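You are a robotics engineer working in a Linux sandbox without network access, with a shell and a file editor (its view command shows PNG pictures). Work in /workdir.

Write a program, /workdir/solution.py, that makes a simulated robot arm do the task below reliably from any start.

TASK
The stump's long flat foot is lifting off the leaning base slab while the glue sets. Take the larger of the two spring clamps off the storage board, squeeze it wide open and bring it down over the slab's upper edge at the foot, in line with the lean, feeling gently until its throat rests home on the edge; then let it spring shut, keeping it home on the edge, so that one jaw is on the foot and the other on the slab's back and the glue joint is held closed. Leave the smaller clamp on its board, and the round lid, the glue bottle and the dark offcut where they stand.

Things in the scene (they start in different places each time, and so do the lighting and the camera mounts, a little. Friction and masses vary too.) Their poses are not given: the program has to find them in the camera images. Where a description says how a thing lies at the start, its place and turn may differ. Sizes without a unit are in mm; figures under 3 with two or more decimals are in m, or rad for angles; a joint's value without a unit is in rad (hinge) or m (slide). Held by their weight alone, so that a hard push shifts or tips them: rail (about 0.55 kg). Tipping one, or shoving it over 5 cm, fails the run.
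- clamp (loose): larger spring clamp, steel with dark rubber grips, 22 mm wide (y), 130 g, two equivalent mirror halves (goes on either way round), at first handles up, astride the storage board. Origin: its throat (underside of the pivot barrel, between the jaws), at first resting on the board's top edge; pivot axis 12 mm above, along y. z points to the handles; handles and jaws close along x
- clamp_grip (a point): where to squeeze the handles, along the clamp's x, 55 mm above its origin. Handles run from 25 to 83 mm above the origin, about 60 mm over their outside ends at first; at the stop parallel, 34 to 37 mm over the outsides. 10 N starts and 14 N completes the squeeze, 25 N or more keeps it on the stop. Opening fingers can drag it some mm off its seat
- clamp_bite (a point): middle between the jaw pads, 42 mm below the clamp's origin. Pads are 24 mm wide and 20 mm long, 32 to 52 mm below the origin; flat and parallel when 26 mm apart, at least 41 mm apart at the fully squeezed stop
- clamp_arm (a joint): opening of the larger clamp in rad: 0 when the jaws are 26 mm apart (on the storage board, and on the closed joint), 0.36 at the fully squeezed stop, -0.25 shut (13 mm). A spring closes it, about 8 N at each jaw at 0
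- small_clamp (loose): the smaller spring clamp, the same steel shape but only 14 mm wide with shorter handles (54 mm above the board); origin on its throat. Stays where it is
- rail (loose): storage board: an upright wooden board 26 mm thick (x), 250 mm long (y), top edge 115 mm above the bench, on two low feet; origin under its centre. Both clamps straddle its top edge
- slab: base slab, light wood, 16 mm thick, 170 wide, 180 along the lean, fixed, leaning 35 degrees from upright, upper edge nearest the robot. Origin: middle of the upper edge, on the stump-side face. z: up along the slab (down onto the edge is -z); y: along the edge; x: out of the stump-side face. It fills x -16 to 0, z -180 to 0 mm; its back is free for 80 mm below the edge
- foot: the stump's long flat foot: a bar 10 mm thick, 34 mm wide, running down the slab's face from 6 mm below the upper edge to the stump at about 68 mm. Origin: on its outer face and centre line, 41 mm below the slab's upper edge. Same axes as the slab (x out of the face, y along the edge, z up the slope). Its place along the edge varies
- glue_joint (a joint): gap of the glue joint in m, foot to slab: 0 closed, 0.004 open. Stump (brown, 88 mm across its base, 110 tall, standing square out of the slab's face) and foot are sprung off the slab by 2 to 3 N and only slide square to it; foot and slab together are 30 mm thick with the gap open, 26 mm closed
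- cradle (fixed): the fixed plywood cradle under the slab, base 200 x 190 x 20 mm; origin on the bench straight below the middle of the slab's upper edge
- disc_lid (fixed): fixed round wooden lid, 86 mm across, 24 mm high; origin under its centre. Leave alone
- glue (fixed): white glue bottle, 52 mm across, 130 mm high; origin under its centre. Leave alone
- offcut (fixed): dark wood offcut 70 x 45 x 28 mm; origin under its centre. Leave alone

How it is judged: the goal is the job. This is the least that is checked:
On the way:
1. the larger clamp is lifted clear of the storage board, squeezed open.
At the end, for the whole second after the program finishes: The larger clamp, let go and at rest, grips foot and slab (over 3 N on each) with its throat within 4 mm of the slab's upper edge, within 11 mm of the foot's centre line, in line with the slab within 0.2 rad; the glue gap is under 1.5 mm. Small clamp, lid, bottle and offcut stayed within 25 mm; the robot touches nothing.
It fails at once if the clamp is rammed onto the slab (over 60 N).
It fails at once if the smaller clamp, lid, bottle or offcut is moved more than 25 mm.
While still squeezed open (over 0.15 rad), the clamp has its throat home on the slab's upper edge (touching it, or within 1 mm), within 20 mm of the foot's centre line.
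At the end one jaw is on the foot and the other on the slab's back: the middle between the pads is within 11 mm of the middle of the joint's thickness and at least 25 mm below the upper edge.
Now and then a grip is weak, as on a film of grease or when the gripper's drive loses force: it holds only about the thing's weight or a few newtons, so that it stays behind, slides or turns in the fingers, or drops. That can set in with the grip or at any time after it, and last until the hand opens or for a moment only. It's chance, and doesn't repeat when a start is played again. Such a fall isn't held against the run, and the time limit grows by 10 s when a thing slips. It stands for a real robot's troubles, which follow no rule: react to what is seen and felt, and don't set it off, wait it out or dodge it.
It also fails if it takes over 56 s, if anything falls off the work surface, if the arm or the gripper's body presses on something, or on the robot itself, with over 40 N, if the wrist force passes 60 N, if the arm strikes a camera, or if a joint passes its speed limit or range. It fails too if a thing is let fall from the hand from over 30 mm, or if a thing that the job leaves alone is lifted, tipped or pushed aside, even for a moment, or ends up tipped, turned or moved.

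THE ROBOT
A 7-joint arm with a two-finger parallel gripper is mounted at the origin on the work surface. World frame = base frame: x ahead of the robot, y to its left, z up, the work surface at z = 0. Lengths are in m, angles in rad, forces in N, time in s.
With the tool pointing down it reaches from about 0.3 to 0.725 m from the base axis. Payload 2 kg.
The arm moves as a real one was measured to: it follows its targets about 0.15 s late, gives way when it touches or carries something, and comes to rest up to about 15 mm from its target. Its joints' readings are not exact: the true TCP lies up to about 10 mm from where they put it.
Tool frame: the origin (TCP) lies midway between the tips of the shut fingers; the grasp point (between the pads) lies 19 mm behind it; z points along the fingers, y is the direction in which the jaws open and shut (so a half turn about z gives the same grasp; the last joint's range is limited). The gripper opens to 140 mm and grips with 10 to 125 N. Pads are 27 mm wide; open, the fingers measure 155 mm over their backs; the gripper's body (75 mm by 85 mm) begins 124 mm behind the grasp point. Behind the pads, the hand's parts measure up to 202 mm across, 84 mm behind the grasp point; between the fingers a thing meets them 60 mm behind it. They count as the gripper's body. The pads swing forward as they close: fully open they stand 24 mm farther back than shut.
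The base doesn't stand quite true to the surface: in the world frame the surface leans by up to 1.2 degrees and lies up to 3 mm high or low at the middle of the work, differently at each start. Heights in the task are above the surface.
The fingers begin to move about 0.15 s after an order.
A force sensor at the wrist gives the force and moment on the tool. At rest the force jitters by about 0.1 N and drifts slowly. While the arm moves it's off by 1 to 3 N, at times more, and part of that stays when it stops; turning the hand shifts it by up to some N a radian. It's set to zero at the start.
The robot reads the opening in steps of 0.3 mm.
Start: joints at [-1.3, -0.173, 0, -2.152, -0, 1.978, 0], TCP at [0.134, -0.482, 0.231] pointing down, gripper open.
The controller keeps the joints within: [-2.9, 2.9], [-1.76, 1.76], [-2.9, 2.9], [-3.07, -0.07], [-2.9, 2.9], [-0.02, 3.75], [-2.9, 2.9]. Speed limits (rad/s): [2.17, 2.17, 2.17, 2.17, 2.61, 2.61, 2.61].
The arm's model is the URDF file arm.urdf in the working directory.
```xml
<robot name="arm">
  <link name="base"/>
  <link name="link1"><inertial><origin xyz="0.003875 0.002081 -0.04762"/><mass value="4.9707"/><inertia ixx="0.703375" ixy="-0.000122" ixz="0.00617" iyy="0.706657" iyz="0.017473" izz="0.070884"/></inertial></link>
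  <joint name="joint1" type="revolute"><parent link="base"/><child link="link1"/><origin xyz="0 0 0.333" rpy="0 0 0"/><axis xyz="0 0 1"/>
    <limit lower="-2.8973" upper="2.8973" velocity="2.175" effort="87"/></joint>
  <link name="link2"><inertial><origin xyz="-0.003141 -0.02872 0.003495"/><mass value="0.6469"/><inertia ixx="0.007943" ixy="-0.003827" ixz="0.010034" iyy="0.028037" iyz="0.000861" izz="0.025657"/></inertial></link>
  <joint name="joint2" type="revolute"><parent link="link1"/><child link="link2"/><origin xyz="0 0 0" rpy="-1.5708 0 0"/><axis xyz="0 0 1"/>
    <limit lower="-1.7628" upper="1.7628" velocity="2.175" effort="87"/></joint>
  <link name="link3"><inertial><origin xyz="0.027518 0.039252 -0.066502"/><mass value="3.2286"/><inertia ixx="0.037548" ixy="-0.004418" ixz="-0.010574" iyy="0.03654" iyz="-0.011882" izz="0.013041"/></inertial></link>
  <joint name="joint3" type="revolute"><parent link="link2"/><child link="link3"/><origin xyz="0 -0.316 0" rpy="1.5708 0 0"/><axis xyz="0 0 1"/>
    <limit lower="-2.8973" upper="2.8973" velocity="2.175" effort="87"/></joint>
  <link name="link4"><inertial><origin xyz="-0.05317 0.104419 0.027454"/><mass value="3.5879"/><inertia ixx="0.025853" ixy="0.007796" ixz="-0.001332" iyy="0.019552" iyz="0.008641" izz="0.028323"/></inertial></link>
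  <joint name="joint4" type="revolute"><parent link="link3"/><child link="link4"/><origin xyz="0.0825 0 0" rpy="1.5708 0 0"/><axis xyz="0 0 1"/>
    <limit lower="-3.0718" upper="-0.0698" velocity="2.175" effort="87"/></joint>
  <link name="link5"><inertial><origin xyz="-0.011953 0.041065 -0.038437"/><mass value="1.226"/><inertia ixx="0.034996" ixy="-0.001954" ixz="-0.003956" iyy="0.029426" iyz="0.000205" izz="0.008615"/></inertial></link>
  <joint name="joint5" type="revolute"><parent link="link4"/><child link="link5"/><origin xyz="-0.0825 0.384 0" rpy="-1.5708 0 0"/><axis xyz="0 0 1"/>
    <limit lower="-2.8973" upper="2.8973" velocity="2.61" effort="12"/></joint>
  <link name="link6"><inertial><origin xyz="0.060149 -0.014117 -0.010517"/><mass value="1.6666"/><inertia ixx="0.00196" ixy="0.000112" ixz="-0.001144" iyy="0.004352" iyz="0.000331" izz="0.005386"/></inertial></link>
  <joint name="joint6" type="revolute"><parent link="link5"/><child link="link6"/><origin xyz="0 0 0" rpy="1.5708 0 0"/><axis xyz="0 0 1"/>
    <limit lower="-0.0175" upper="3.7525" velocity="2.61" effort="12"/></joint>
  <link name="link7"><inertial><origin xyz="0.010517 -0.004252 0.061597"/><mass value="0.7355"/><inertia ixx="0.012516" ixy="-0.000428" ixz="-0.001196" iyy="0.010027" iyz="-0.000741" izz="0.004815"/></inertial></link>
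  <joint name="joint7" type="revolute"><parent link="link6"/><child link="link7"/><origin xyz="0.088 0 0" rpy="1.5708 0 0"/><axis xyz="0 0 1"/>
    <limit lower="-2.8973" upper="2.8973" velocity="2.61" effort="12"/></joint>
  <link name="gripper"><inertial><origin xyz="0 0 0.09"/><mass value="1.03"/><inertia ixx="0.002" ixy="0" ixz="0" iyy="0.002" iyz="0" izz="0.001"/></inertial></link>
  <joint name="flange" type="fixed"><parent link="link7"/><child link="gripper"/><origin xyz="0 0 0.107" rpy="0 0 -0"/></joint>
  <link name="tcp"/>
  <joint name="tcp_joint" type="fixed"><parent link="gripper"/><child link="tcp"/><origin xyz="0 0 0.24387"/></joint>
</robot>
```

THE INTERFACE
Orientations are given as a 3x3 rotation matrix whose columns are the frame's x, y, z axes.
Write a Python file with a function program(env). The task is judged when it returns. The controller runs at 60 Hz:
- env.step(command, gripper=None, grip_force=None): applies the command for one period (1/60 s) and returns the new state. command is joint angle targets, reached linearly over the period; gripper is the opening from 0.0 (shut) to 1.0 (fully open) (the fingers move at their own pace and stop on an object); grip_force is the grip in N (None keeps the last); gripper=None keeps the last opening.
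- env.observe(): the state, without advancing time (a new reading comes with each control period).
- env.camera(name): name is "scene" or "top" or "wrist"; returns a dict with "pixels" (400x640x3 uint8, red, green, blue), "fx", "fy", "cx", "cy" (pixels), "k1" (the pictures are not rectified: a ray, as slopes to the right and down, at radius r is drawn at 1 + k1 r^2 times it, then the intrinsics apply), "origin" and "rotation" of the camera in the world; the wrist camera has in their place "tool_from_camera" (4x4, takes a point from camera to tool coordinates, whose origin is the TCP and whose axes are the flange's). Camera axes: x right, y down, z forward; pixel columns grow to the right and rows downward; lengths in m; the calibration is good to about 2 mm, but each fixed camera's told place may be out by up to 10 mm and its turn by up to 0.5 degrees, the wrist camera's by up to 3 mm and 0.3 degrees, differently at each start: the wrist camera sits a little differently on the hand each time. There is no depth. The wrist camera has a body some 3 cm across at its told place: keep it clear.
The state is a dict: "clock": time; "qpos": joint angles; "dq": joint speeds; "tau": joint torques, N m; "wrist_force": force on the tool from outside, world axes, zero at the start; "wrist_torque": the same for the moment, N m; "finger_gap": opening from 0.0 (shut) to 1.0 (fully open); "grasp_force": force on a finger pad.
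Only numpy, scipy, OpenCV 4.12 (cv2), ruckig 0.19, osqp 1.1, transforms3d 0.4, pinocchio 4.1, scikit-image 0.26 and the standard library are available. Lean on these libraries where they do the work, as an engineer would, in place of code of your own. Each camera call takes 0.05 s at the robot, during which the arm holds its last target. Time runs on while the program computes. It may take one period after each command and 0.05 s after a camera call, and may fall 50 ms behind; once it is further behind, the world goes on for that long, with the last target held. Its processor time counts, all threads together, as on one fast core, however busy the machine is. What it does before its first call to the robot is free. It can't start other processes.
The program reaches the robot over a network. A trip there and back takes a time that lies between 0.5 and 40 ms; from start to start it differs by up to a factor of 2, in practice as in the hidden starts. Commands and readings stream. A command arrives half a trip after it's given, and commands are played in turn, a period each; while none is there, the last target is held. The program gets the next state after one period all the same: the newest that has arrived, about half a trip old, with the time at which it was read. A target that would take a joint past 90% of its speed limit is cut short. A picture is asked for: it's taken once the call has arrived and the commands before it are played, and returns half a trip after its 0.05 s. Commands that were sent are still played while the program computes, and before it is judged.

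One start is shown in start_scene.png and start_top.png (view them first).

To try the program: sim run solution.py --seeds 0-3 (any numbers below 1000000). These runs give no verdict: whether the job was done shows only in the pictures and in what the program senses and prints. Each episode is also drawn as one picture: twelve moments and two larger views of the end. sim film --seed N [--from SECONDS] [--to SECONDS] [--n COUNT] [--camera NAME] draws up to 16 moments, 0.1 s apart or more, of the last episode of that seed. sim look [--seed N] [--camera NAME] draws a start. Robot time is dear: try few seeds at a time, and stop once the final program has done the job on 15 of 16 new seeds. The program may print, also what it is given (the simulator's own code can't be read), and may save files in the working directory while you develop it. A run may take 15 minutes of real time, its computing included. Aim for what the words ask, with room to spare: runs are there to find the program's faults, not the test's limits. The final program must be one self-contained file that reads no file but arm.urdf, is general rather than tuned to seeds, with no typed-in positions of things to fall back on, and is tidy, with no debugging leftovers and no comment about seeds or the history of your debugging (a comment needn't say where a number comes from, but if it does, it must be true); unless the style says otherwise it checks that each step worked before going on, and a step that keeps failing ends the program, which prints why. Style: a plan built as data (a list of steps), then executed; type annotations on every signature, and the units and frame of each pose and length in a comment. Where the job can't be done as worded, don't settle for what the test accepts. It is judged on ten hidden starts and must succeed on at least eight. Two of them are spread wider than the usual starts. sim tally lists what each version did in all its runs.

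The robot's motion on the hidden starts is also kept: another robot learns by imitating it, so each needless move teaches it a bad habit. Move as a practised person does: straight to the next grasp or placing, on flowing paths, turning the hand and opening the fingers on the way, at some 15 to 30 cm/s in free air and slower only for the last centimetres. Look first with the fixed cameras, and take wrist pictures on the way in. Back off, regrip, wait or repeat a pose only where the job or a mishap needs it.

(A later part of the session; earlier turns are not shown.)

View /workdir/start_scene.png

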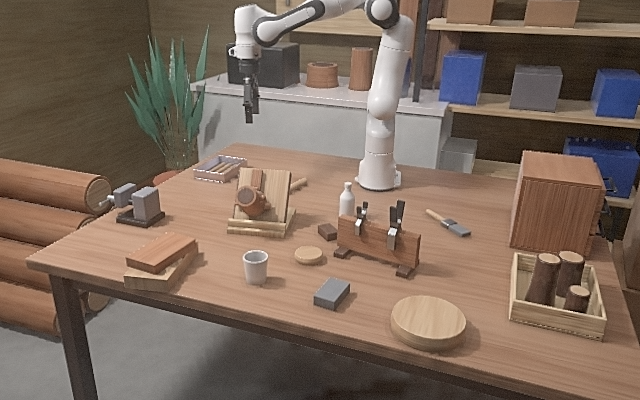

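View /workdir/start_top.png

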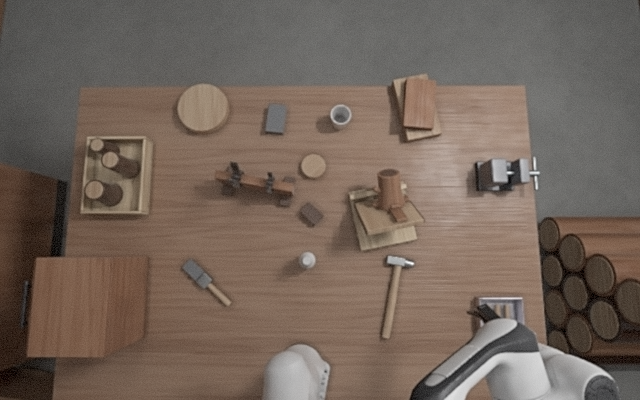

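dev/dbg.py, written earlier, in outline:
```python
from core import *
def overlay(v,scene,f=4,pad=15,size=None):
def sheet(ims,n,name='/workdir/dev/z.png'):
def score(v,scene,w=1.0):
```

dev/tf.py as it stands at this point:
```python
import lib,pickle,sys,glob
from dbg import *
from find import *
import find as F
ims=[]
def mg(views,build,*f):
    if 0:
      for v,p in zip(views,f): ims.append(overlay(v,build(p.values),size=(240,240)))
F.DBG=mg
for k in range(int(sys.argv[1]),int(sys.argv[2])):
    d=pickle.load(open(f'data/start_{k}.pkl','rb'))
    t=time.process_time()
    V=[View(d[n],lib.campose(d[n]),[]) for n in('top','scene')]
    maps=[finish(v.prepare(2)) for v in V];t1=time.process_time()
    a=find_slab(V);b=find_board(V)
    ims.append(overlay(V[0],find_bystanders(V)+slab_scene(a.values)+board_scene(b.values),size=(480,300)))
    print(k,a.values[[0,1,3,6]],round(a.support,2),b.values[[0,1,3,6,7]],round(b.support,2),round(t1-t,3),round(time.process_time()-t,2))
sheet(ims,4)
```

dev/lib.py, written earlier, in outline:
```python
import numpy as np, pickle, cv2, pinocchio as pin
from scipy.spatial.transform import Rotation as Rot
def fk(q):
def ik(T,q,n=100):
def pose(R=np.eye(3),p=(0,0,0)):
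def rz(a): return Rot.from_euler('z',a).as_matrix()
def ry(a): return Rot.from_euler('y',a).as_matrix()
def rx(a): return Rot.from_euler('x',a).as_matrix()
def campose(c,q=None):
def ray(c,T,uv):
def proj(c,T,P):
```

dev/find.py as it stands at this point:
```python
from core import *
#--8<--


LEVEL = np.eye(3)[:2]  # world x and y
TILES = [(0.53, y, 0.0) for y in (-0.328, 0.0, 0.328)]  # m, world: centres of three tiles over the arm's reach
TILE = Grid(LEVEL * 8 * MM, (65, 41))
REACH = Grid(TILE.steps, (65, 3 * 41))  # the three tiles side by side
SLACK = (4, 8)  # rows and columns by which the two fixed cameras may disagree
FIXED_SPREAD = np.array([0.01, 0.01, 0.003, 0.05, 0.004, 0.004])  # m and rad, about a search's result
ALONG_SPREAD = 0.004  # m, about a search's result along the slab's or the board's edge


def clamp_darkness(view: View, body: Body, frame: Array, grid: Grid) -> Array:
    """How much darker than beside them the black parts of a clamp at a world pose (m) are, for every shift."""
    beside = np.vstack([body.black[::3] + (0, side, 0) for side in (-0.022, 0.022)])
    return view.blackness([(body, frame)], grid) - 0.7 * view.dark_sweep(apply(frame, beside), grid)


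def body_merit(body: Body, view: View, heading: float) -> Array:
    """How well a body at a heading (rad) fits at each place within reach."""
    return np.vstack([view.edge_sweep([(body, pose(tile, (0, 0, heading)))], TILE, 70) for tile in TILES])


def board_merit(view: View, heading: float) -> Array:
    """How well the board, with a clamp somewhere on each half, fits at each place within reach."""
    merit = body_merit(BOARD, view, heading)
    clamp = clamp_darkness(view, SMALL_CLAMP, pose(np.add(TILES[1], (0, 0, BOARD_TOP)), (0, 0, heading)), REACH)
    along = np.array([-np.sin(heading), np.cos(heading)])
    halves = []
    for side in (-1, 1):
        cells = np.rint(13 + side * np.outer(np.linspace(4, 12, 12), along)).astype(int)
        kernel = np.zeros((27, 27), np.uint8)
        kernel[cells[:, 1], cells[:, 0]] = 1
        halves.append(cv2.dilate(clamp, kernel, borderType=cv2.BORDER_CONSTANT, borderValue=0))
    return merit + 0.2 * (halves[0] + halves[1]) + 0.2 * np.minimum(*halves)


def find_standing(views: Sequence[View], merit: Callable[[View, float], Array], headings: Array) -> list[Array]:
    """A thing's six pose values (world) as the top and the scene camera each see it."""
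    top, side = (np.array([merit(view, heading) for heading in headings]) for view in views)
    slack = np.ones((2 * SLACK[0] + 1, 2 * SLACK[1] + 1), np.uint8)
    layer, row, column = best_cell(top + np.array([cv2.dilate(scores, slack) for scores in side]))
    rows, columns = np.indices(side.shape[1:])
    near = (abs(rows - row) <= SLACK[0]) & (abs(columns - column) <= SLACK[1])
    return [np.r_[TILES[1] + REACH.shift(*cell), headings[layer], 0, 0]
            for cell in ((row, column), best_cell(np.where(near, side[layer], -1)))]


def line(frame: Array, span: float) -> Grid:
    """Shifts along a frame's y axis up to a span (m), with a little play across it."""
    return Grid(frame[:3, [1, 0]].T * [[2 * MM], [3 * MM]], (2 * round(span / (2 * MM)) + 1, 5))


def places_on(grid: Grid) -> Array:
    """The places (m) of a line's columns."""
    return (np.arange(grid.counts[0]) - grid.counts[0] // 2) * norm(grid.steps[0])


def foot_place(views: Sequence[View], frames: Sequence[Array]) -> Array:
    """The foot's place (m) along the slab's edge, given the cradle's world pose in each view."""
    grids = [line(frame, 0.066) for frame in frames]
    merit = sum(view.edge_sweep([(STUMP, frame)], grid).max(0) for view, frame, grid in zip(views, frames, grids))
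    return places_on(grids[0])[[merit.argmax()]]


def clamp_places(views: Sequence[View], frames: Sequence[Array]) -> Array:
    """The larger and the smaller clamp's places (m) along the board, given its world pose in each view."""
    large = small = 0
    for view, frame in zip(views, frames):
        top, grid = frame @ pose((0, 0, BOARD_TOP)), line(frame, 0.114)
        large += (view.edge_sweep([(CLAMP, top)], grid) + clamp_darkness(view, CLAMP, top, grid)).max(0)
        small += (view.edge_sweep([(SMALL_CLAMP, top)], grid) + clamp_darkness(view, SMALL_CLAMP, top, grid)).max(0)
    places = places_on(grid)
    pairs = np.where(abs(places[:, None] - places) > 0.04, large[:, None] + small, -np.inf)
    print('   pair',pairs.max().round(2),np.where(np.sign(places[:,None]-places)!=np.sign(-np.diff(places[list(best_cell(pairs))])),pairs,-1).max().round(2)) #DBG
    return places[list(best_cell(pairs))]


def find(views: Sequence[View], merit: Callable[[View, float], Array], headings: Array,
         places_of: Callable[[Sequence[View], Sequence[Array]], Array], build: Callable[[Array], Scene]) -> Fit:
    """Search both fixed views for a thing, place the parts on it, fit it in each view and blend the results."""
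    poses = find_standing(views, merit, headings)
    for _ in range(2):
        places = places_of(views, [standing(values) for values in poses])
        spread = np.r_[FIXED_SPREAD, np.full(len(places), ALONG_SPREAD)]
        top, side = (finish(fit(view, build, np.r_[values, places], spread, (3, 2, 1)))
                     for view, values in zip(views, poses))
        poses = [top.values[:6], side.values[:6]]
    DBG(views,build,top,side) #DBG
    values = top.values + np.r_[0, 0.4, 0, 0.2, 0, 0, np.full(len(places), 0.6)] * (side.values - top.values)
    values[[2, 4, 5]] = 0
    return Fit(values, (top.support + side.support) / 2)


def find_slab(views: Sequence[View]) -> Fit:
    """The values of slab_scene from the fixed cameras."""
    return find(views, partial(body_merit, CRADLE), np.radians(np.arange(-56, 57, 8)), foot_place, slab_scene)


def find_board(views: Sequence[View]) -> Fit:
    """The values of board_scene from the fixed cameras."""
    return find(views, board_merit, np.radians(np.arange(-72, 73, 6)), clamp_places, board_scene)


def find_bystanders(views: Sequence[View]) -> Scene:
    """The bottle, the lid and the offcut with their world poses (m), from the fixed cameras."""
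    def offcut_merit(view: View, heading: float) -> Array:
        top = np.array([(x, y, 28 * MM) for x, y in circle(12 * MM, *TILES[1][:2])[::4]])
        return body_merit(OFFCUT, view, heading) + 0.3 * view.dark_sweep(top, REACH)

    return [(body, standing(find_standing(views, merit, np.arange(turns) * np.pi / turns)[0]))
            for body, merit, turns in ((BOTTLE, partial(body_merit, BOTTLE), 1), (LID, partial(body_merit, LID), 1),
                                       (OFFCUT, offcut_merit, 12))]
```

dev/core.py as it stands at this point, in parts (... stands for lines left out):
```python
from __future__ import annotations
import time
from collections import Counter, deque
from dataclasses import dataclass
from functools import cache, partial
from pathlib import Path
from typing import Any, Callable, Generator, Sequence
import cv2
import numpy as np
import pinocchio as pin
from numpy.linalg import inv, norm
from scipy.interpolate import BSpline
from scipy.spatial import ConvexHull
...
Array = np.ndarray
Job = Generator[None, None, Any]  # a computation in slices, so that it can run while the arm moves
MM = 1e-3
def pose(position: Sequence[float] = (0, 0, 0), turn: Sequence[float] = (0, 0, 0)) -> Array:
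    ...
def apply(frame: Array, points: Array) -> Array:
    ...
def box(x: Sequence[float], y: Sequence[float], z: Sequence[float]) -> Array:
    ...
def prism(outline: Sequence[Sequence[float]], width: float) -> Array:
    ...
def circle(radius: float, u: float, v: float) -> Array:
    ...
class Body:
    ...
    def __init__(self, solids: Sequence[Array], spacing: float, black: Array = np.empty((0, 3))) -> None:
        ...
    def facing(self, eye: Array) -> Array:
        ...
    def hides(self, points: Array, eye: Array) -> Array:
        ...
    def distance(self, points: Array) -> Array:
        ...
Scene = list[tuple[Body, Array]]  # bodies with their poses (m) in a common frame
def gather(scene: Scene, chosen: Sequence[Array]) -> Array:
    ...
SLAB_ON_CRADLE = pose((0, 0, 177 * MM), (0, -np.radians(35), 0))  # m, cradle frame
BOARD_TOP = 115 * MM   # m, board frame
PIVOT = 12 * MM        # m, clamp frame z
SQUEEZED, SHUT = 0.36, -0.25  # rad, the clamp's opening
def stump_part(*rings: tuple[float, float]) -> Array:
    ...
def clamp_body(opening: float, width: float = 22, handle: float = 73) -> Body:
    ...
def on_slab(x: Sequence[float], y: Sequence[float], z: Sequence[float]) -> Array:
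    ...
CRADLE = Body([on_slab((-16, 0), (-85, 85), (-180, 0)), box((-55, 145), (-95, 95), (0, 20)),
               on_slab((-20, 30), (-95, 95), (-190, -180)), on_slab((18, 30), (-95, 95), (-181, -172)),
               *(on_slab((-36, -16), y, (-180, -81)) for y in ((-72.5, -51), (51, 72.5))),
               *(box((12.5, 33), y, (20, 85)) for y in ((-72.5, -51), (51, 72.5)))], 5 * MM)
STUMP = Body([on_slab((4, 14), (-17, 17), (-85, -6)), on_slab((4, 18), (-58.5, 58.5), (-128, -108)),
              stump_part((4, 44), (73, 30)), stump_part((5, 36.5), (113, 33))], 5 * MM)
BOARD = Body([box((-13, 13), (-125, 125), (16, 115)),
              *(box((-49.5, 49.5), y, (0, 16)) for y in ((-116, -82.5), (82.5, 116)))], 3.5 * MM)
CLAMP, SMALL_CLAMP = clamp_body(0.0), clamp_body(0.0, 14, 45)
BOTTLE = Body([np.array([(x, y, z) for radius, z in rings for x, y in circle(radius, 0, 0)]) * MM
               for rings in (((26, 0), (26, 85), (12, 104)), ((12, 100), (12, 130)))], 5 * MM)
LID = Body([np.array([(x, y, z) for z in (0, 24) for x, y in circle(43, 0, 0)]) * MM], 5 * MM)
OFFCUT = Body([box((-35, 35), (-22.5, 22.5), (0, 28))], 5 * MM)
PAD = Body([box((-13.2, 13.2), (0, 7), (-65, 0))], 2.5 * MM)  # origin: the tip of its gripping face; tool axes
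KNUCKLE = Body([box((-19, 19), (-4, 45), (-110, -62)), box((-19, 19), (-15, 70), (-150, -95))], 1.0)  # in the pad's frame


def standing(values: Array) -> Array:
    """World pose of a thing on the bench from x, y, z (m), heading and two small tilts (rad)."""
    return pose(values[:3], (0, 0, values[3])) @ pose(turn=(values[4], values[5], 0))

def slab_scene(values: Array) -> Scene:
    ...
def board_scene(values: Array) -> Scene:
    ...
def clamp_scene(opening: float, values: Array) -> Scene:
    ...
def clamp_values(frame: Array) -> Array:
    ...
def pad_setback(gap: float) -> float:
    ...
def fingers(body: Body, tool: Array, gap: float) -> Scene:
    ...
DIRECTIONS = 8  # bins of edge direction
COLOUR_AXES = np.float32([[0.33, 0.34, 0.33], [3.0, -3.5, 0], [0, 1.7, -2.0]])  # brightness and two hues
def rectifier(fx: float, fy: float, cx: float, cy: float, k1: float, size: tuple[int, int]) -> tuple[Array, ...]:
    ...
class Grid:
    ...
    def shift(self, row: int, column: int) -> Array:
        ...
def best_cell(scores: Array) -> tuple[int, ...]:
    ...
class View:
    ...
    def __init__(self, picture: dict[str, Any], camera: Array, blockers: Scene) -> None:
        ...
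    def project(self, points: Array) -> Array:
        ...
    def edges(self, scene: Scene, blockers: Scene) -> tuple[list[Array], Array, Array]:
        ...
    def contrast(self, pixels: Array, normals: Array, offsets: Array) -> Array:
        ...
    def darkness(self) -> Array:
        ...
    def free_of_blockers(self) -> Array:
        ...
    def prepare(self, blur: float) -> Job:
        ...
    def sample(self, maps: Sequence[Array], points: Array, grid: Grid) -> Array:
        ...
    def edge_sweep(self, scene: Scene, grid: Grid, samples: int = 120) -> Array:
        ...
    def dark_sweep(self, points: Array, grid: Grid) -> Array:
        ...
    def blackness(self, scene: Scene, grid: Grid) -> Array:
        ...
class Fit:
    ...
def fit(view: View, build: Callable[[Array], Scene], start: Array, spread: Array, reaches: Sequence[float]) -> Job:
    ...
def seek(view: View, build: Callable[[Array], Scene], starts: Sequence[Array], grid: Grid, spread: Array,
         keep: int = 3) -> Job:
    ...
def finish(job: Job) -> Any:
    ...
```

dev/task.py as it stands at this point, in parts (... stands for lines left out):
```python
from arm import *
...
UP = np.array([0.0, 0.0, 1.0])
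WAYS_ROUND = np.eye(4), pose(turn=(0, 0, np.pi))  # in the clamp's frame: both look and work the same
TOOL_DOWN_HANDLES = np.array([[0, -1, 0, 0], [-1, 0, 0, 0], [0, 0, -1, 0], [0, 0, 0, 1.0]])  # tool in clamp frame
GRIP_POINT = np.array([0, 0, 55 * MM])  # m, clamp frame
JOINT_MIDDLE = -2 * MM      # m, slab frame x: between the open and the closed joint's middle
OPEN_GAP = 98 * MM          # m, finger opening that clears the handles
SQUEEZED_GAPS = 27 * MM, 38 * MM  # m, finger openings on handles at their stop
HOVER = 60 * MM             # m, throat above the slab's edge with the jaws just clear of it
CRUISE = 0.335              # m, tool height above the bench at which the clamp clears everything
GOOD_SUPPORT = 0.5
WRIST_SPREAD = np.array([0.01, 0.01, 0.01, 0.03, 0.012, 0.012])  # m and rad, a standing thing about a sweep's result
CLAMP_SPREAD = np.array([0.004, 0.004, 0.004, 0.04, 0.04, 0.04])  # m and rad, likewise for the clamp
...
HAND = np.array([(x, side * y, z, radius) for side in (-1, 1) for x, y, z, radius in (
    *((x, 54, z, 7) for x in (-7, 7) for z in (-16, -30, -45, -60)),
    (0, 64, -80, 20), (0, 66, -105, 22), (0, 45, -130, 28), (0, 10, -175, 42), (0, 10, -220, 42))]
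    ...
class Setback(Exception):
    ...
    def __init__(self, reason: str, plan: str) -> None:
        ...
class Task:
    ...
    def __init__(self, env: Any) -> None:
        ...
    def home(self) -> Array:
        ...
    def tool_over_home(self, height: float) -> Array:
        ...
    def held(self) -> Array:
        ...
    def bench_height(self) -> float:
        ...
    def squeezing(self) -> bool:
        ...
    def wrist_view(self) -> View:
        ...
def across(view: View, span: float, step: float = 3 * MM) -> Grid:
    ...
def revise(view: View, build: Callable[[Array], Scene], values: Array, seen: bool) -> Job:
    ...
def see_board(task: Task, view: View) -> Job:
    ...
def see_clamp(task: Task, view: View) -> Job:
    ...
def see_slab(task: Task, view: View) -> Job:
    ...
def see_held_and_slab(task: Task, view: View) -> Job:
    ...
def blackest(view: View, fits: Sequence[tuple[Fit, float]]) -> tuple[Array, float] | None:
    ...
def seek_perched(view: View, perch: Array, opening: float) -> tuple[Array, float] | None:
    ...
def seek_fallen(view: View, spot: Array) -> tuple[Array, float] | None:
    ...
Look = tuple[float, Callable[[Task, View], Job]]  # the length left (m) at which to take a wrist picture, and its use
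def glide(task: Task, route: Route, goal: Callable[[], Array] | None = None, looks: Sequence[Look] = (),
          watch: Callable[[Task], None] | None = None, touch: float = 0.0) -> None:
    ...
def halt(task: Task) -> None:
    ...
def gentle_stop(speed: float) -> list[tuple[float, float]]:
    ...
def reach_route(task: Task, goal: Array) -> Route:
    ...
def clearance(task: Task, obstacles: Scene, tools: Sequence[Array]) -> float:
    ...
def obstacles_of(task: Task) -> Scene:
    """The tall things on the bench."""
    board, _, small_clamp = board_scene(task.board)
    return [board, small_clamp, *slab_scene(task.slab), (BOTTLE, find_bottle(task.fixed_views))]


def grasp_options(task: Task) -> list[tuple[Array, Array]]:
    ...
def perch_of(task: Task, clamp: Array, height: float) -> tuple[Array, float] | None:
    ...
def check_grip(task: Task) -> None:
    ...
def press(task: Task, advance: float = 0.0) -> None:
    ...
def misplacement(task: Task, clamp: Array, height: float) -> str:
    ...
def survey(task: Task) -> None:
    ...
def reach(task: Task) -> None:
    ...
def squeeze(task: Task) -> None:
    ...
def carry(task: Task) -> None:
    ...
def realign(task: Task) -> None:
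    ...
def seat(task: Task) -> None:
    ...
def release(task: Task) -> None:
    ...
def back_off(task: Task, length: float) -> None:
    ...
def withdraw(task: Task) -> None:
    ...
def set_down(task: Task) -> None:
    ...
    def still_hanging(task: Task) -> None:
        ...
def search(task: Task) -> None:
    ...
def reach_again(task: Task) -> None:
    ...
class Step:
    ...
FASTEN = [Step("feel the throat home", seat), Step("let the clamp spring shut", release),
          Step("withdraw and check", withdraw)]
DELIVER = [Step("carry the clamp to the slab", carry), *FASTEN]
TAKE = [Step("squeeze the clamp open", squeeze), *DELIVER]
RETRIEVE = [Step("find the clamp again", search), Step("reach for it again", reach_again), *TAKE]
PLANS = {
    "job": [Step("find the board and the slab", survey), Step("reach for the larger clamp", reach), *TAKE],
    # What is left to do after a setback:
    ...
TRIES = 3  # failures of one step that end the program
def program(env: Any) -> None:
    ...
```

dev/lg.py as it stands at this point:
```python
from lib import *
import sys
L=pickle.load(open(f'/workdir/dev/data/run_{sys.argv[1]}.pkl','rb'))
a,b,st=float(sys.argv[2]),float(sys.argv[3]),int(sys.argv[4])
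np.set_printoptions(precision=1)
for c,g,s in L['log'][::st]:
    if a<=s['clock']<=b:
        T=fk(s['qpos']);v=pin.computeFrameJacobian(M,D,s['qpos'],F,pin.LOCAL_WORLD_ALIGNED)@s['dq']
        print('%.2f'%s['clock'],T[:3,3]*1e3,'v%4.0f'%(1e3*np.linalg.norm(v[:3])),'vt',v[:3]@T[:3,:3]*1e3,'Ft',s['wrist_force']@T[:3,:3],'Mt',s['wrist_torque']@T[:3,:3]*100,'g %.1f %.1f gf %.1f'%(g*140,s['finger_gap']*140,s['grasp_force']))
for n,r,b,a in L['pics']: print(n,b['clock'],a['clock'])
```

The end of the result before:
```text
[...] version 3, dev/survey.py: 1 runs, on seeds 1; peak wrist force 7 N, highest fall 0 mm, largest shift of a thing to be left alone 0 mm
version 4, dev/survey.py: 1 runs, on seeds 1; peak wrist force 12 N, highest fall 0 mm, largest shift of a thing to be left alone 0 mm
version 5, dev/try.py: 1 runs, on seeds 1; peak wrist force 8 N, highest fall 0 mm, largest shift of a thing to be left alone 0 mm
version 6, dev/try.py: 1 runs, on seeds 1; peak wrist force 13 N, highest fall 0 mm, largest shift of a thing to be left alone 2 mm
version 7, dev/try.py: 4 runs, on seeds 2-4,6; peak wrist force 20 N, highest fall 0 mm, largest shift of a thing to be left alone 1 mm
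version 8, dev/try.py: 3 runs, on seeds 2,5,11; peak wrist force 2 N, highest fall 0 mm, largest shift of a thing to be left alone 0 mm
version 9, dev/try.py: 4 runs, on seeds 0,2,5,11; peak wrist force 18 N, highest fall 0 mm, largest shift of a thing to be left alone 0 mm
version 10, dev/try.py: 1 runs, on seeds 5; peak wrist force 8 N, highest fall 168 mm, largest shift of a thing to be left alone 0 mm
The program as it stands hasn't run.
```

```bash
cd /workdir/dev; echo '{}' > cfg.json; export OMP_NUM_THREADS=1 OPENBLAS_NUM_THREADS=1; cat > oc.py <<'E'
import pickle,cv2,numpy as np
from dbg import sheet
sheet([pickle.load(open(f'data/start_{k}.pkl','rb'))['top']['pixels'][...,::-1] for k in range(9)],3)
E
python oc.py
```

View /workdir/dev/z.png

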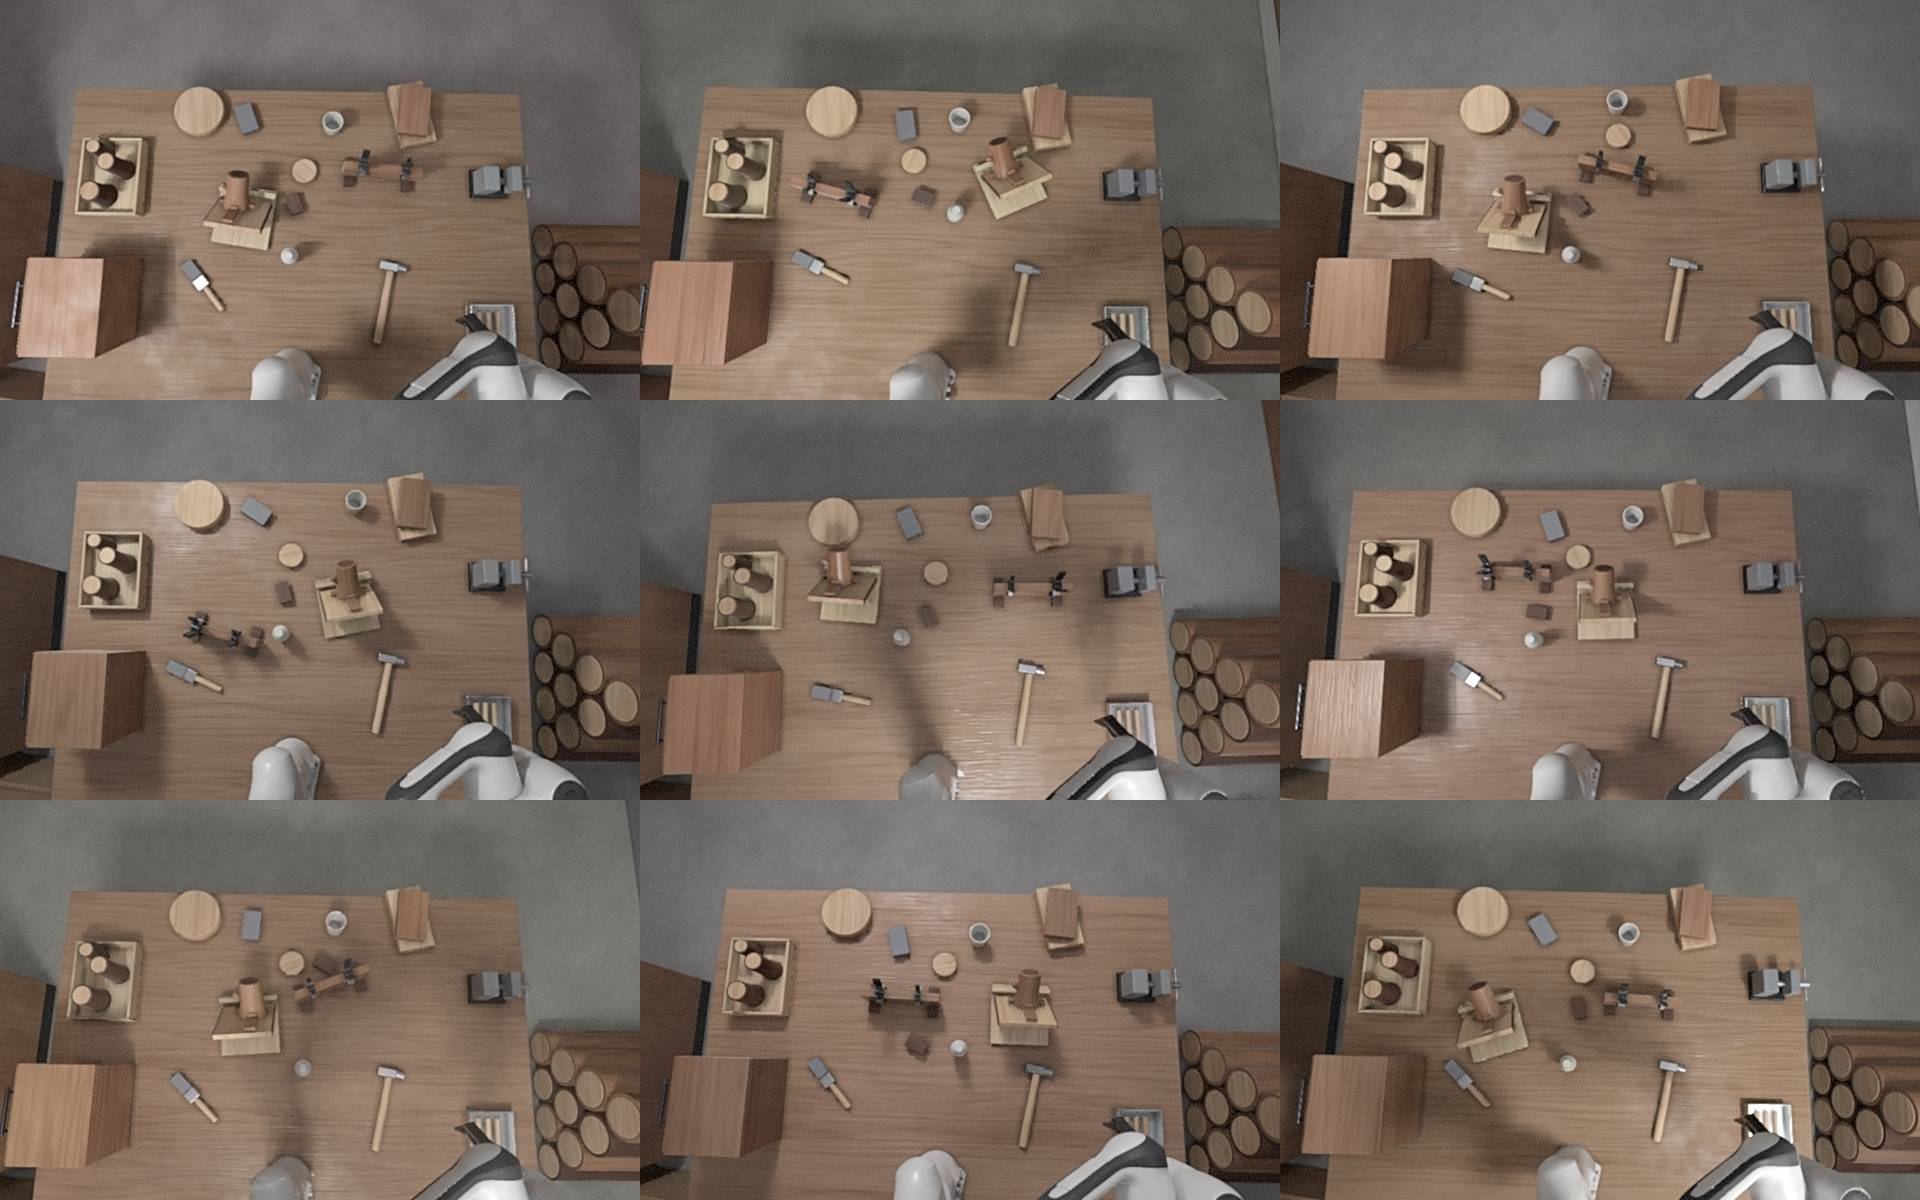

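```bash
cd /workdir/dev; export OMP_NUM_THREADS=1 OPENBLAS_NUM_THREADS=1; python - <<'E'
s=open('find.py').read()
s=s.replace("""        top = np.array([(x, y, 28 * MM) for x, y in circle(12 * MM, *TILES[1][:2])[::4]])
        return body_merit(OFFCUT, view, heading) + 0.3 * view.dark_sweep(top, REACH)
""","""        red, _, blue = cv2.split(np.float32(view.pixels[::2, ::2]))
        dark_brown = np.clip(3 - 3 * red / cv2.blur(red, (21, 21)), 0, 1) * (red > 1.2 * blue)
        top = apply(pose(TILES[1], (0, 0, heading)), box((-22, 0, 22), (-10, 10), [28]))
        return body_merit(OFFCUT, view, heading) + 0.5 * view.sample([dark_brown] * len(top), top, REACH)
""")
s='\n'.join(l for l in s.split('\n') if "'   pair'" not in l)
open('find.py','w').write(s)
E
python tf.py 0 16
```

View /workdir/dev/z.png

```text
0 [ 0.4558  0.1765 -0.1503  0.0141] 0.72 [ 0.646  -0.287  -0.0831  0.0649 -0.0685] 0.71 0.015 0.54
1 [ 0.5804 -0.2797  0.4264  0.009 ] 0.7 [ 0.5644  0.3111 -0.2407 -0.0704  0.053 ] 0.71 0.011 0.54
2 [ 0.4382  0.219  -0.1038  0.0028] 0.7 [ 0.6381 -0.1099 -0.2402 -0.0661  0.0567] 0.8 0.009 0.55
3 [ 0.473  -0.1946  0.204  -0.0051] 0.73 [ 0.4104  0.2291 -0.2418  0.0659 -0.0579] 0.71 0.009 0.54
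4 [ 0.562   0.2806 -0.1031  0.0206] 0.67 [ 0.5899 -0.332  -0.0134 -0.0717  0.0738] 0.73 0.011 0.55
5 [ 0.4698 -0.1192  0.0143  0.0057] 0.72 [ 0.6299  0.1887 -0.0544  0.0709 -0.0598] 0.73 0.009 0.53
6 [ 0.4425  0.1292  0.0801 -0.0239] 0.71 [ 0.6145 -0.131   0.4013 -0.0545  0.0688] 0.73 0.01 0.54
7 [ 0.4722 -0.265  -0.0073 -0.0109] 0.72 [ 0.5545  0.1281 -0.0388  0.0584 -0.0606] 0.72 0.01 0.54
8 [ 0.4154  0.2604  0.3122 -0.011 ] 0.69 [ 0.5465 -0.2235 -0.0571  0.0704 -0.0598] 0.7 0.01 0.54
9 [ 0.6274 -0.2374  0.3191 -0.0041] 0.69 [ 0.4802  0.2587  0.5902 -0.0676  0.0745] 0.7 0.008 0.53
10 [ 0.5443  0.2478 -0.0647  0.0154] 0.68 [ 0.4639 -0.1683  0.6959 -0.0721  0.0694] 0.74 0.009 0.53
11 [ 0.3751  0.2825 -0.1405 -0.0052] 0.67 [ 0.4688 -0.135  -0.5261 -0.0542  0.05  ] 0.74 0.009 0.52
12 [ 0.4479 -0.2989 -0.0409 -0.0259] 0.71 [ 0.4551  0.1754  0.0027  0.0569 -0.069 ] 0.75 0.009 0.52
13 [ 0.4246 -0.1534  0.0021 -0.0107] 0.7 [ 0.5074  0.2443 -0.1758  0.0686 -0.0561] 0.7 0.008 0.53
14 [ 0.459  -0.3064  0.3808  0.0115] 0.72 [ 0.5305  0.0938 -0.239   0.0573 -0.0502] 0.71 0.008 0.53
15 [ 0.5176  0.3184 -0.1069  0.0133] 0.64 [ 0.5514 -0.273   0.1309 -0.0632  0.0432] 0.72 0.009 0.53
```

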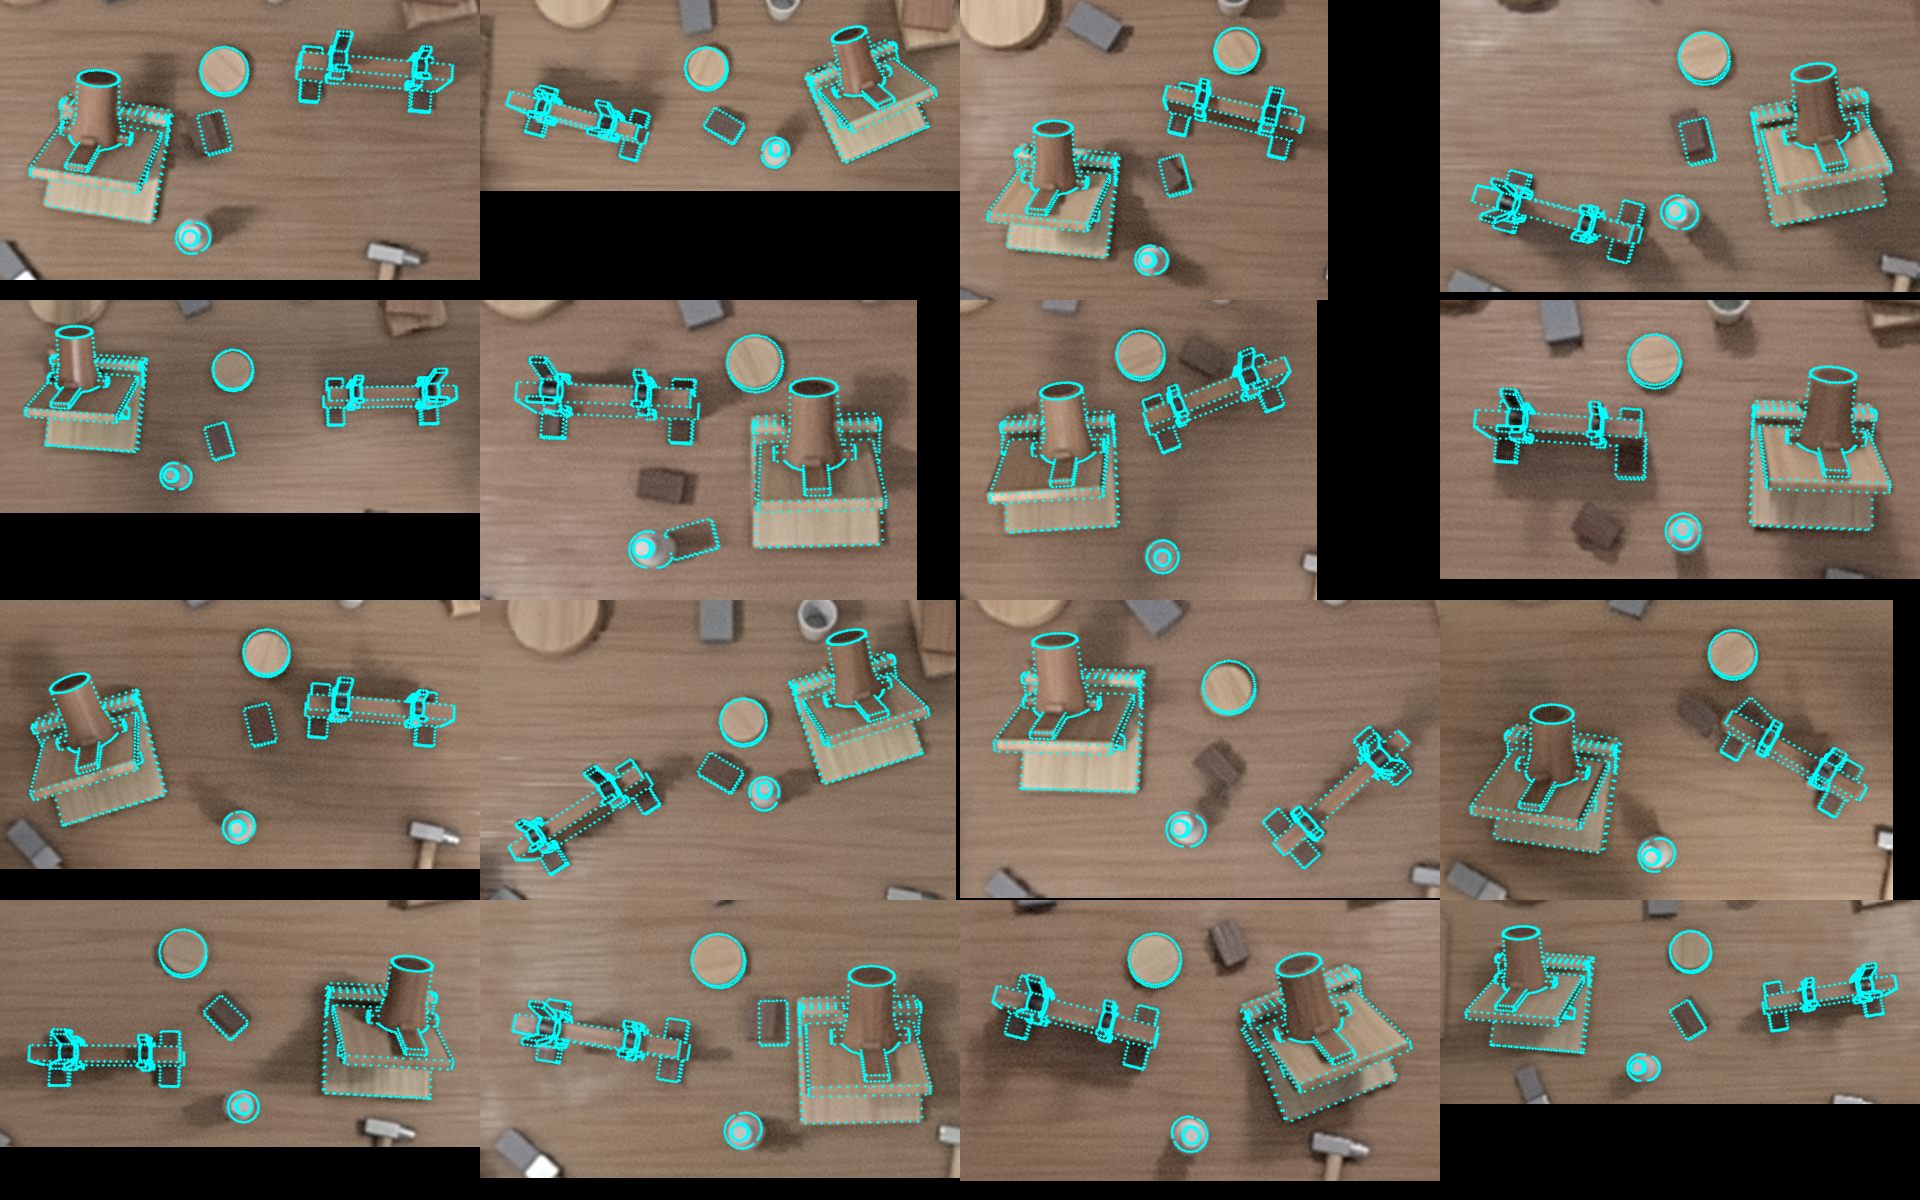

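```bash
cd /workdir/dev; export OMP_NUM_THREADS=1 OPENBLAS_NUM_THREADS=1; python - <<'E'
s=open('find.py').read()
i=s.index('def find_bystanders')
s=s[:i]+'''def find_round(views: Sequence[View], body: Body) -> Array:
    """The world pose (m) of a round thing from the fixed cameras."""
    return standing(find_standing(views, partial(body_merit, body), np.zeros(1))[0])
'''
open('find.py','w').write(s)
s=open('core.py').read()
s=s.replace("OFFCUT = Body([box((-35, 35), (-22.5, 22.5), (0, 28))], 5 * MM)\n","")
s=s.replace("KNUCKLE = Body([box((-19, 19), (-4, 45), (-110, -62)), box((-19, 19), (-15, 70), (-150, -95))], 1.0)  # in the pad's frame",
"KNUCKLE = Body([box((-19, 19), (-4, 45), (-110, -62)), box((-19, 19), (-15, 70), (-150, -95))], 1.0)  # pad's frame")
open('core.py','w').write(s)
s=open('task.py').read()
s=s.replace('''    """The tall things on the bench."""
    board, _, small_clamp = board_scene(task.board)
    return [board, small_clamp, *slab_scene(task.slab), (BOTTLE, find_bottle(task.fixed_views))]
''','''    """The things on the bench that the hand has to keep clear of, with their world poses (m)."""
    board, _, small_clamp = board_scene(task.board)
    return [board, small_clamp, *slab_scene(task.slab),
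            *((body, find_round(task.fixed_views, body)) for body in (BOTTLE, LID))]
''')
open('task.py','w').write(s)
E
cat > sf.py <<'E'
import lib,pickle,sys
from dbg import *
from task import *
L=pickle.load(open(f'data/run_{sys.argv[1]}.pkl','rb'))
print([(i,p[0],round(p[2]['clock'],2)) for i,p in enumerate(L['pics'])]);print(L['marks'])
for f in L['fits']: print(f[0],f[3],round(f[4],2))
sheet([L['pics'][int(i)][1]['pixels'][...,::-1] for i in sys.argv[2:]],2)
E
python sf.py 13 5 8
```

View /workdir/dev/z.png

```text
[(0, 'top', 0.0), (1, 'scene', 0.06), (2, 'wrist', 0.12), (3, 'wrist', 4.0), (4, 'wrist', 4.69), (5, 'wrist', 10.3), (6, 'wrist', 12.02), (7, 'wrist', 16.11), (8, 'wrist', 18.29), (9, 'wrist', 20.47), (10, 'wrist', 22.3), (11, 'scene', 22.69)]
[('survey', 0), ('reach', 0), ('squeeze', 5.6167), ('carry', 6.1333), ('search', 8.1667), ('reach_again', 10.3), ('squeeze', 13.0417), ('search', 13.9417), ('reach_again', 18.2917), ('search', 19.05), ('reach_again', 20.4667), ('search', 20.8667), ('reach_again', 22.3)]
board_scene [ 0.6421  0.1843  0.0089 -0.0816  0.0027 -0.0212  0.0701 -0.0587] 0.79
board_scene [ 0.6399  0.188   0.0078 -0.079   0.0081 -0.0215  0.0712 -0.0576] 0.73
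clamp-0.25 [ 0.541   0.037   0.0082  1.1519 -1.1632 -1.0101] 0.7
clamp-0.25 [ 0.6948  0.1908 -0.0044  1.3451  0.9663 -1.1108] 0.69
clamp-0.25 [ 0.7178  0.2641  0.0583  0.0098 -0.0541  0.5235] 0.93
clamp-0.25 [ 0.7081  0.2786  0.0613  0.0858 -0.0318  0.5262] 0.27
clamp-0.25 [0.6849 0.2685 0.0509 0.6154 0.0789 0.5366] 0.34
clamp-0.25 [ 0.7073  0.4618  0.018   0.1851 -2.2157 -2.2094] 0.25
clamp-0.25 [ 0.6711  0.2159  0.0499 -1.0597  1.0331  1.1835] 0.68
clamp-0.25 [ 0.6705  0.2324  0.0737 -0.0249 -0.1089  1.4866] 0.63
clamp-0.25 [ 0.671   0.2148  0.0561 -1.0893  1.0661  1.1617] 0.7
clamp-0.25 [ 0.671   0.2133  0.056  -1.1119  1.1068  1.1444] 0.67
```

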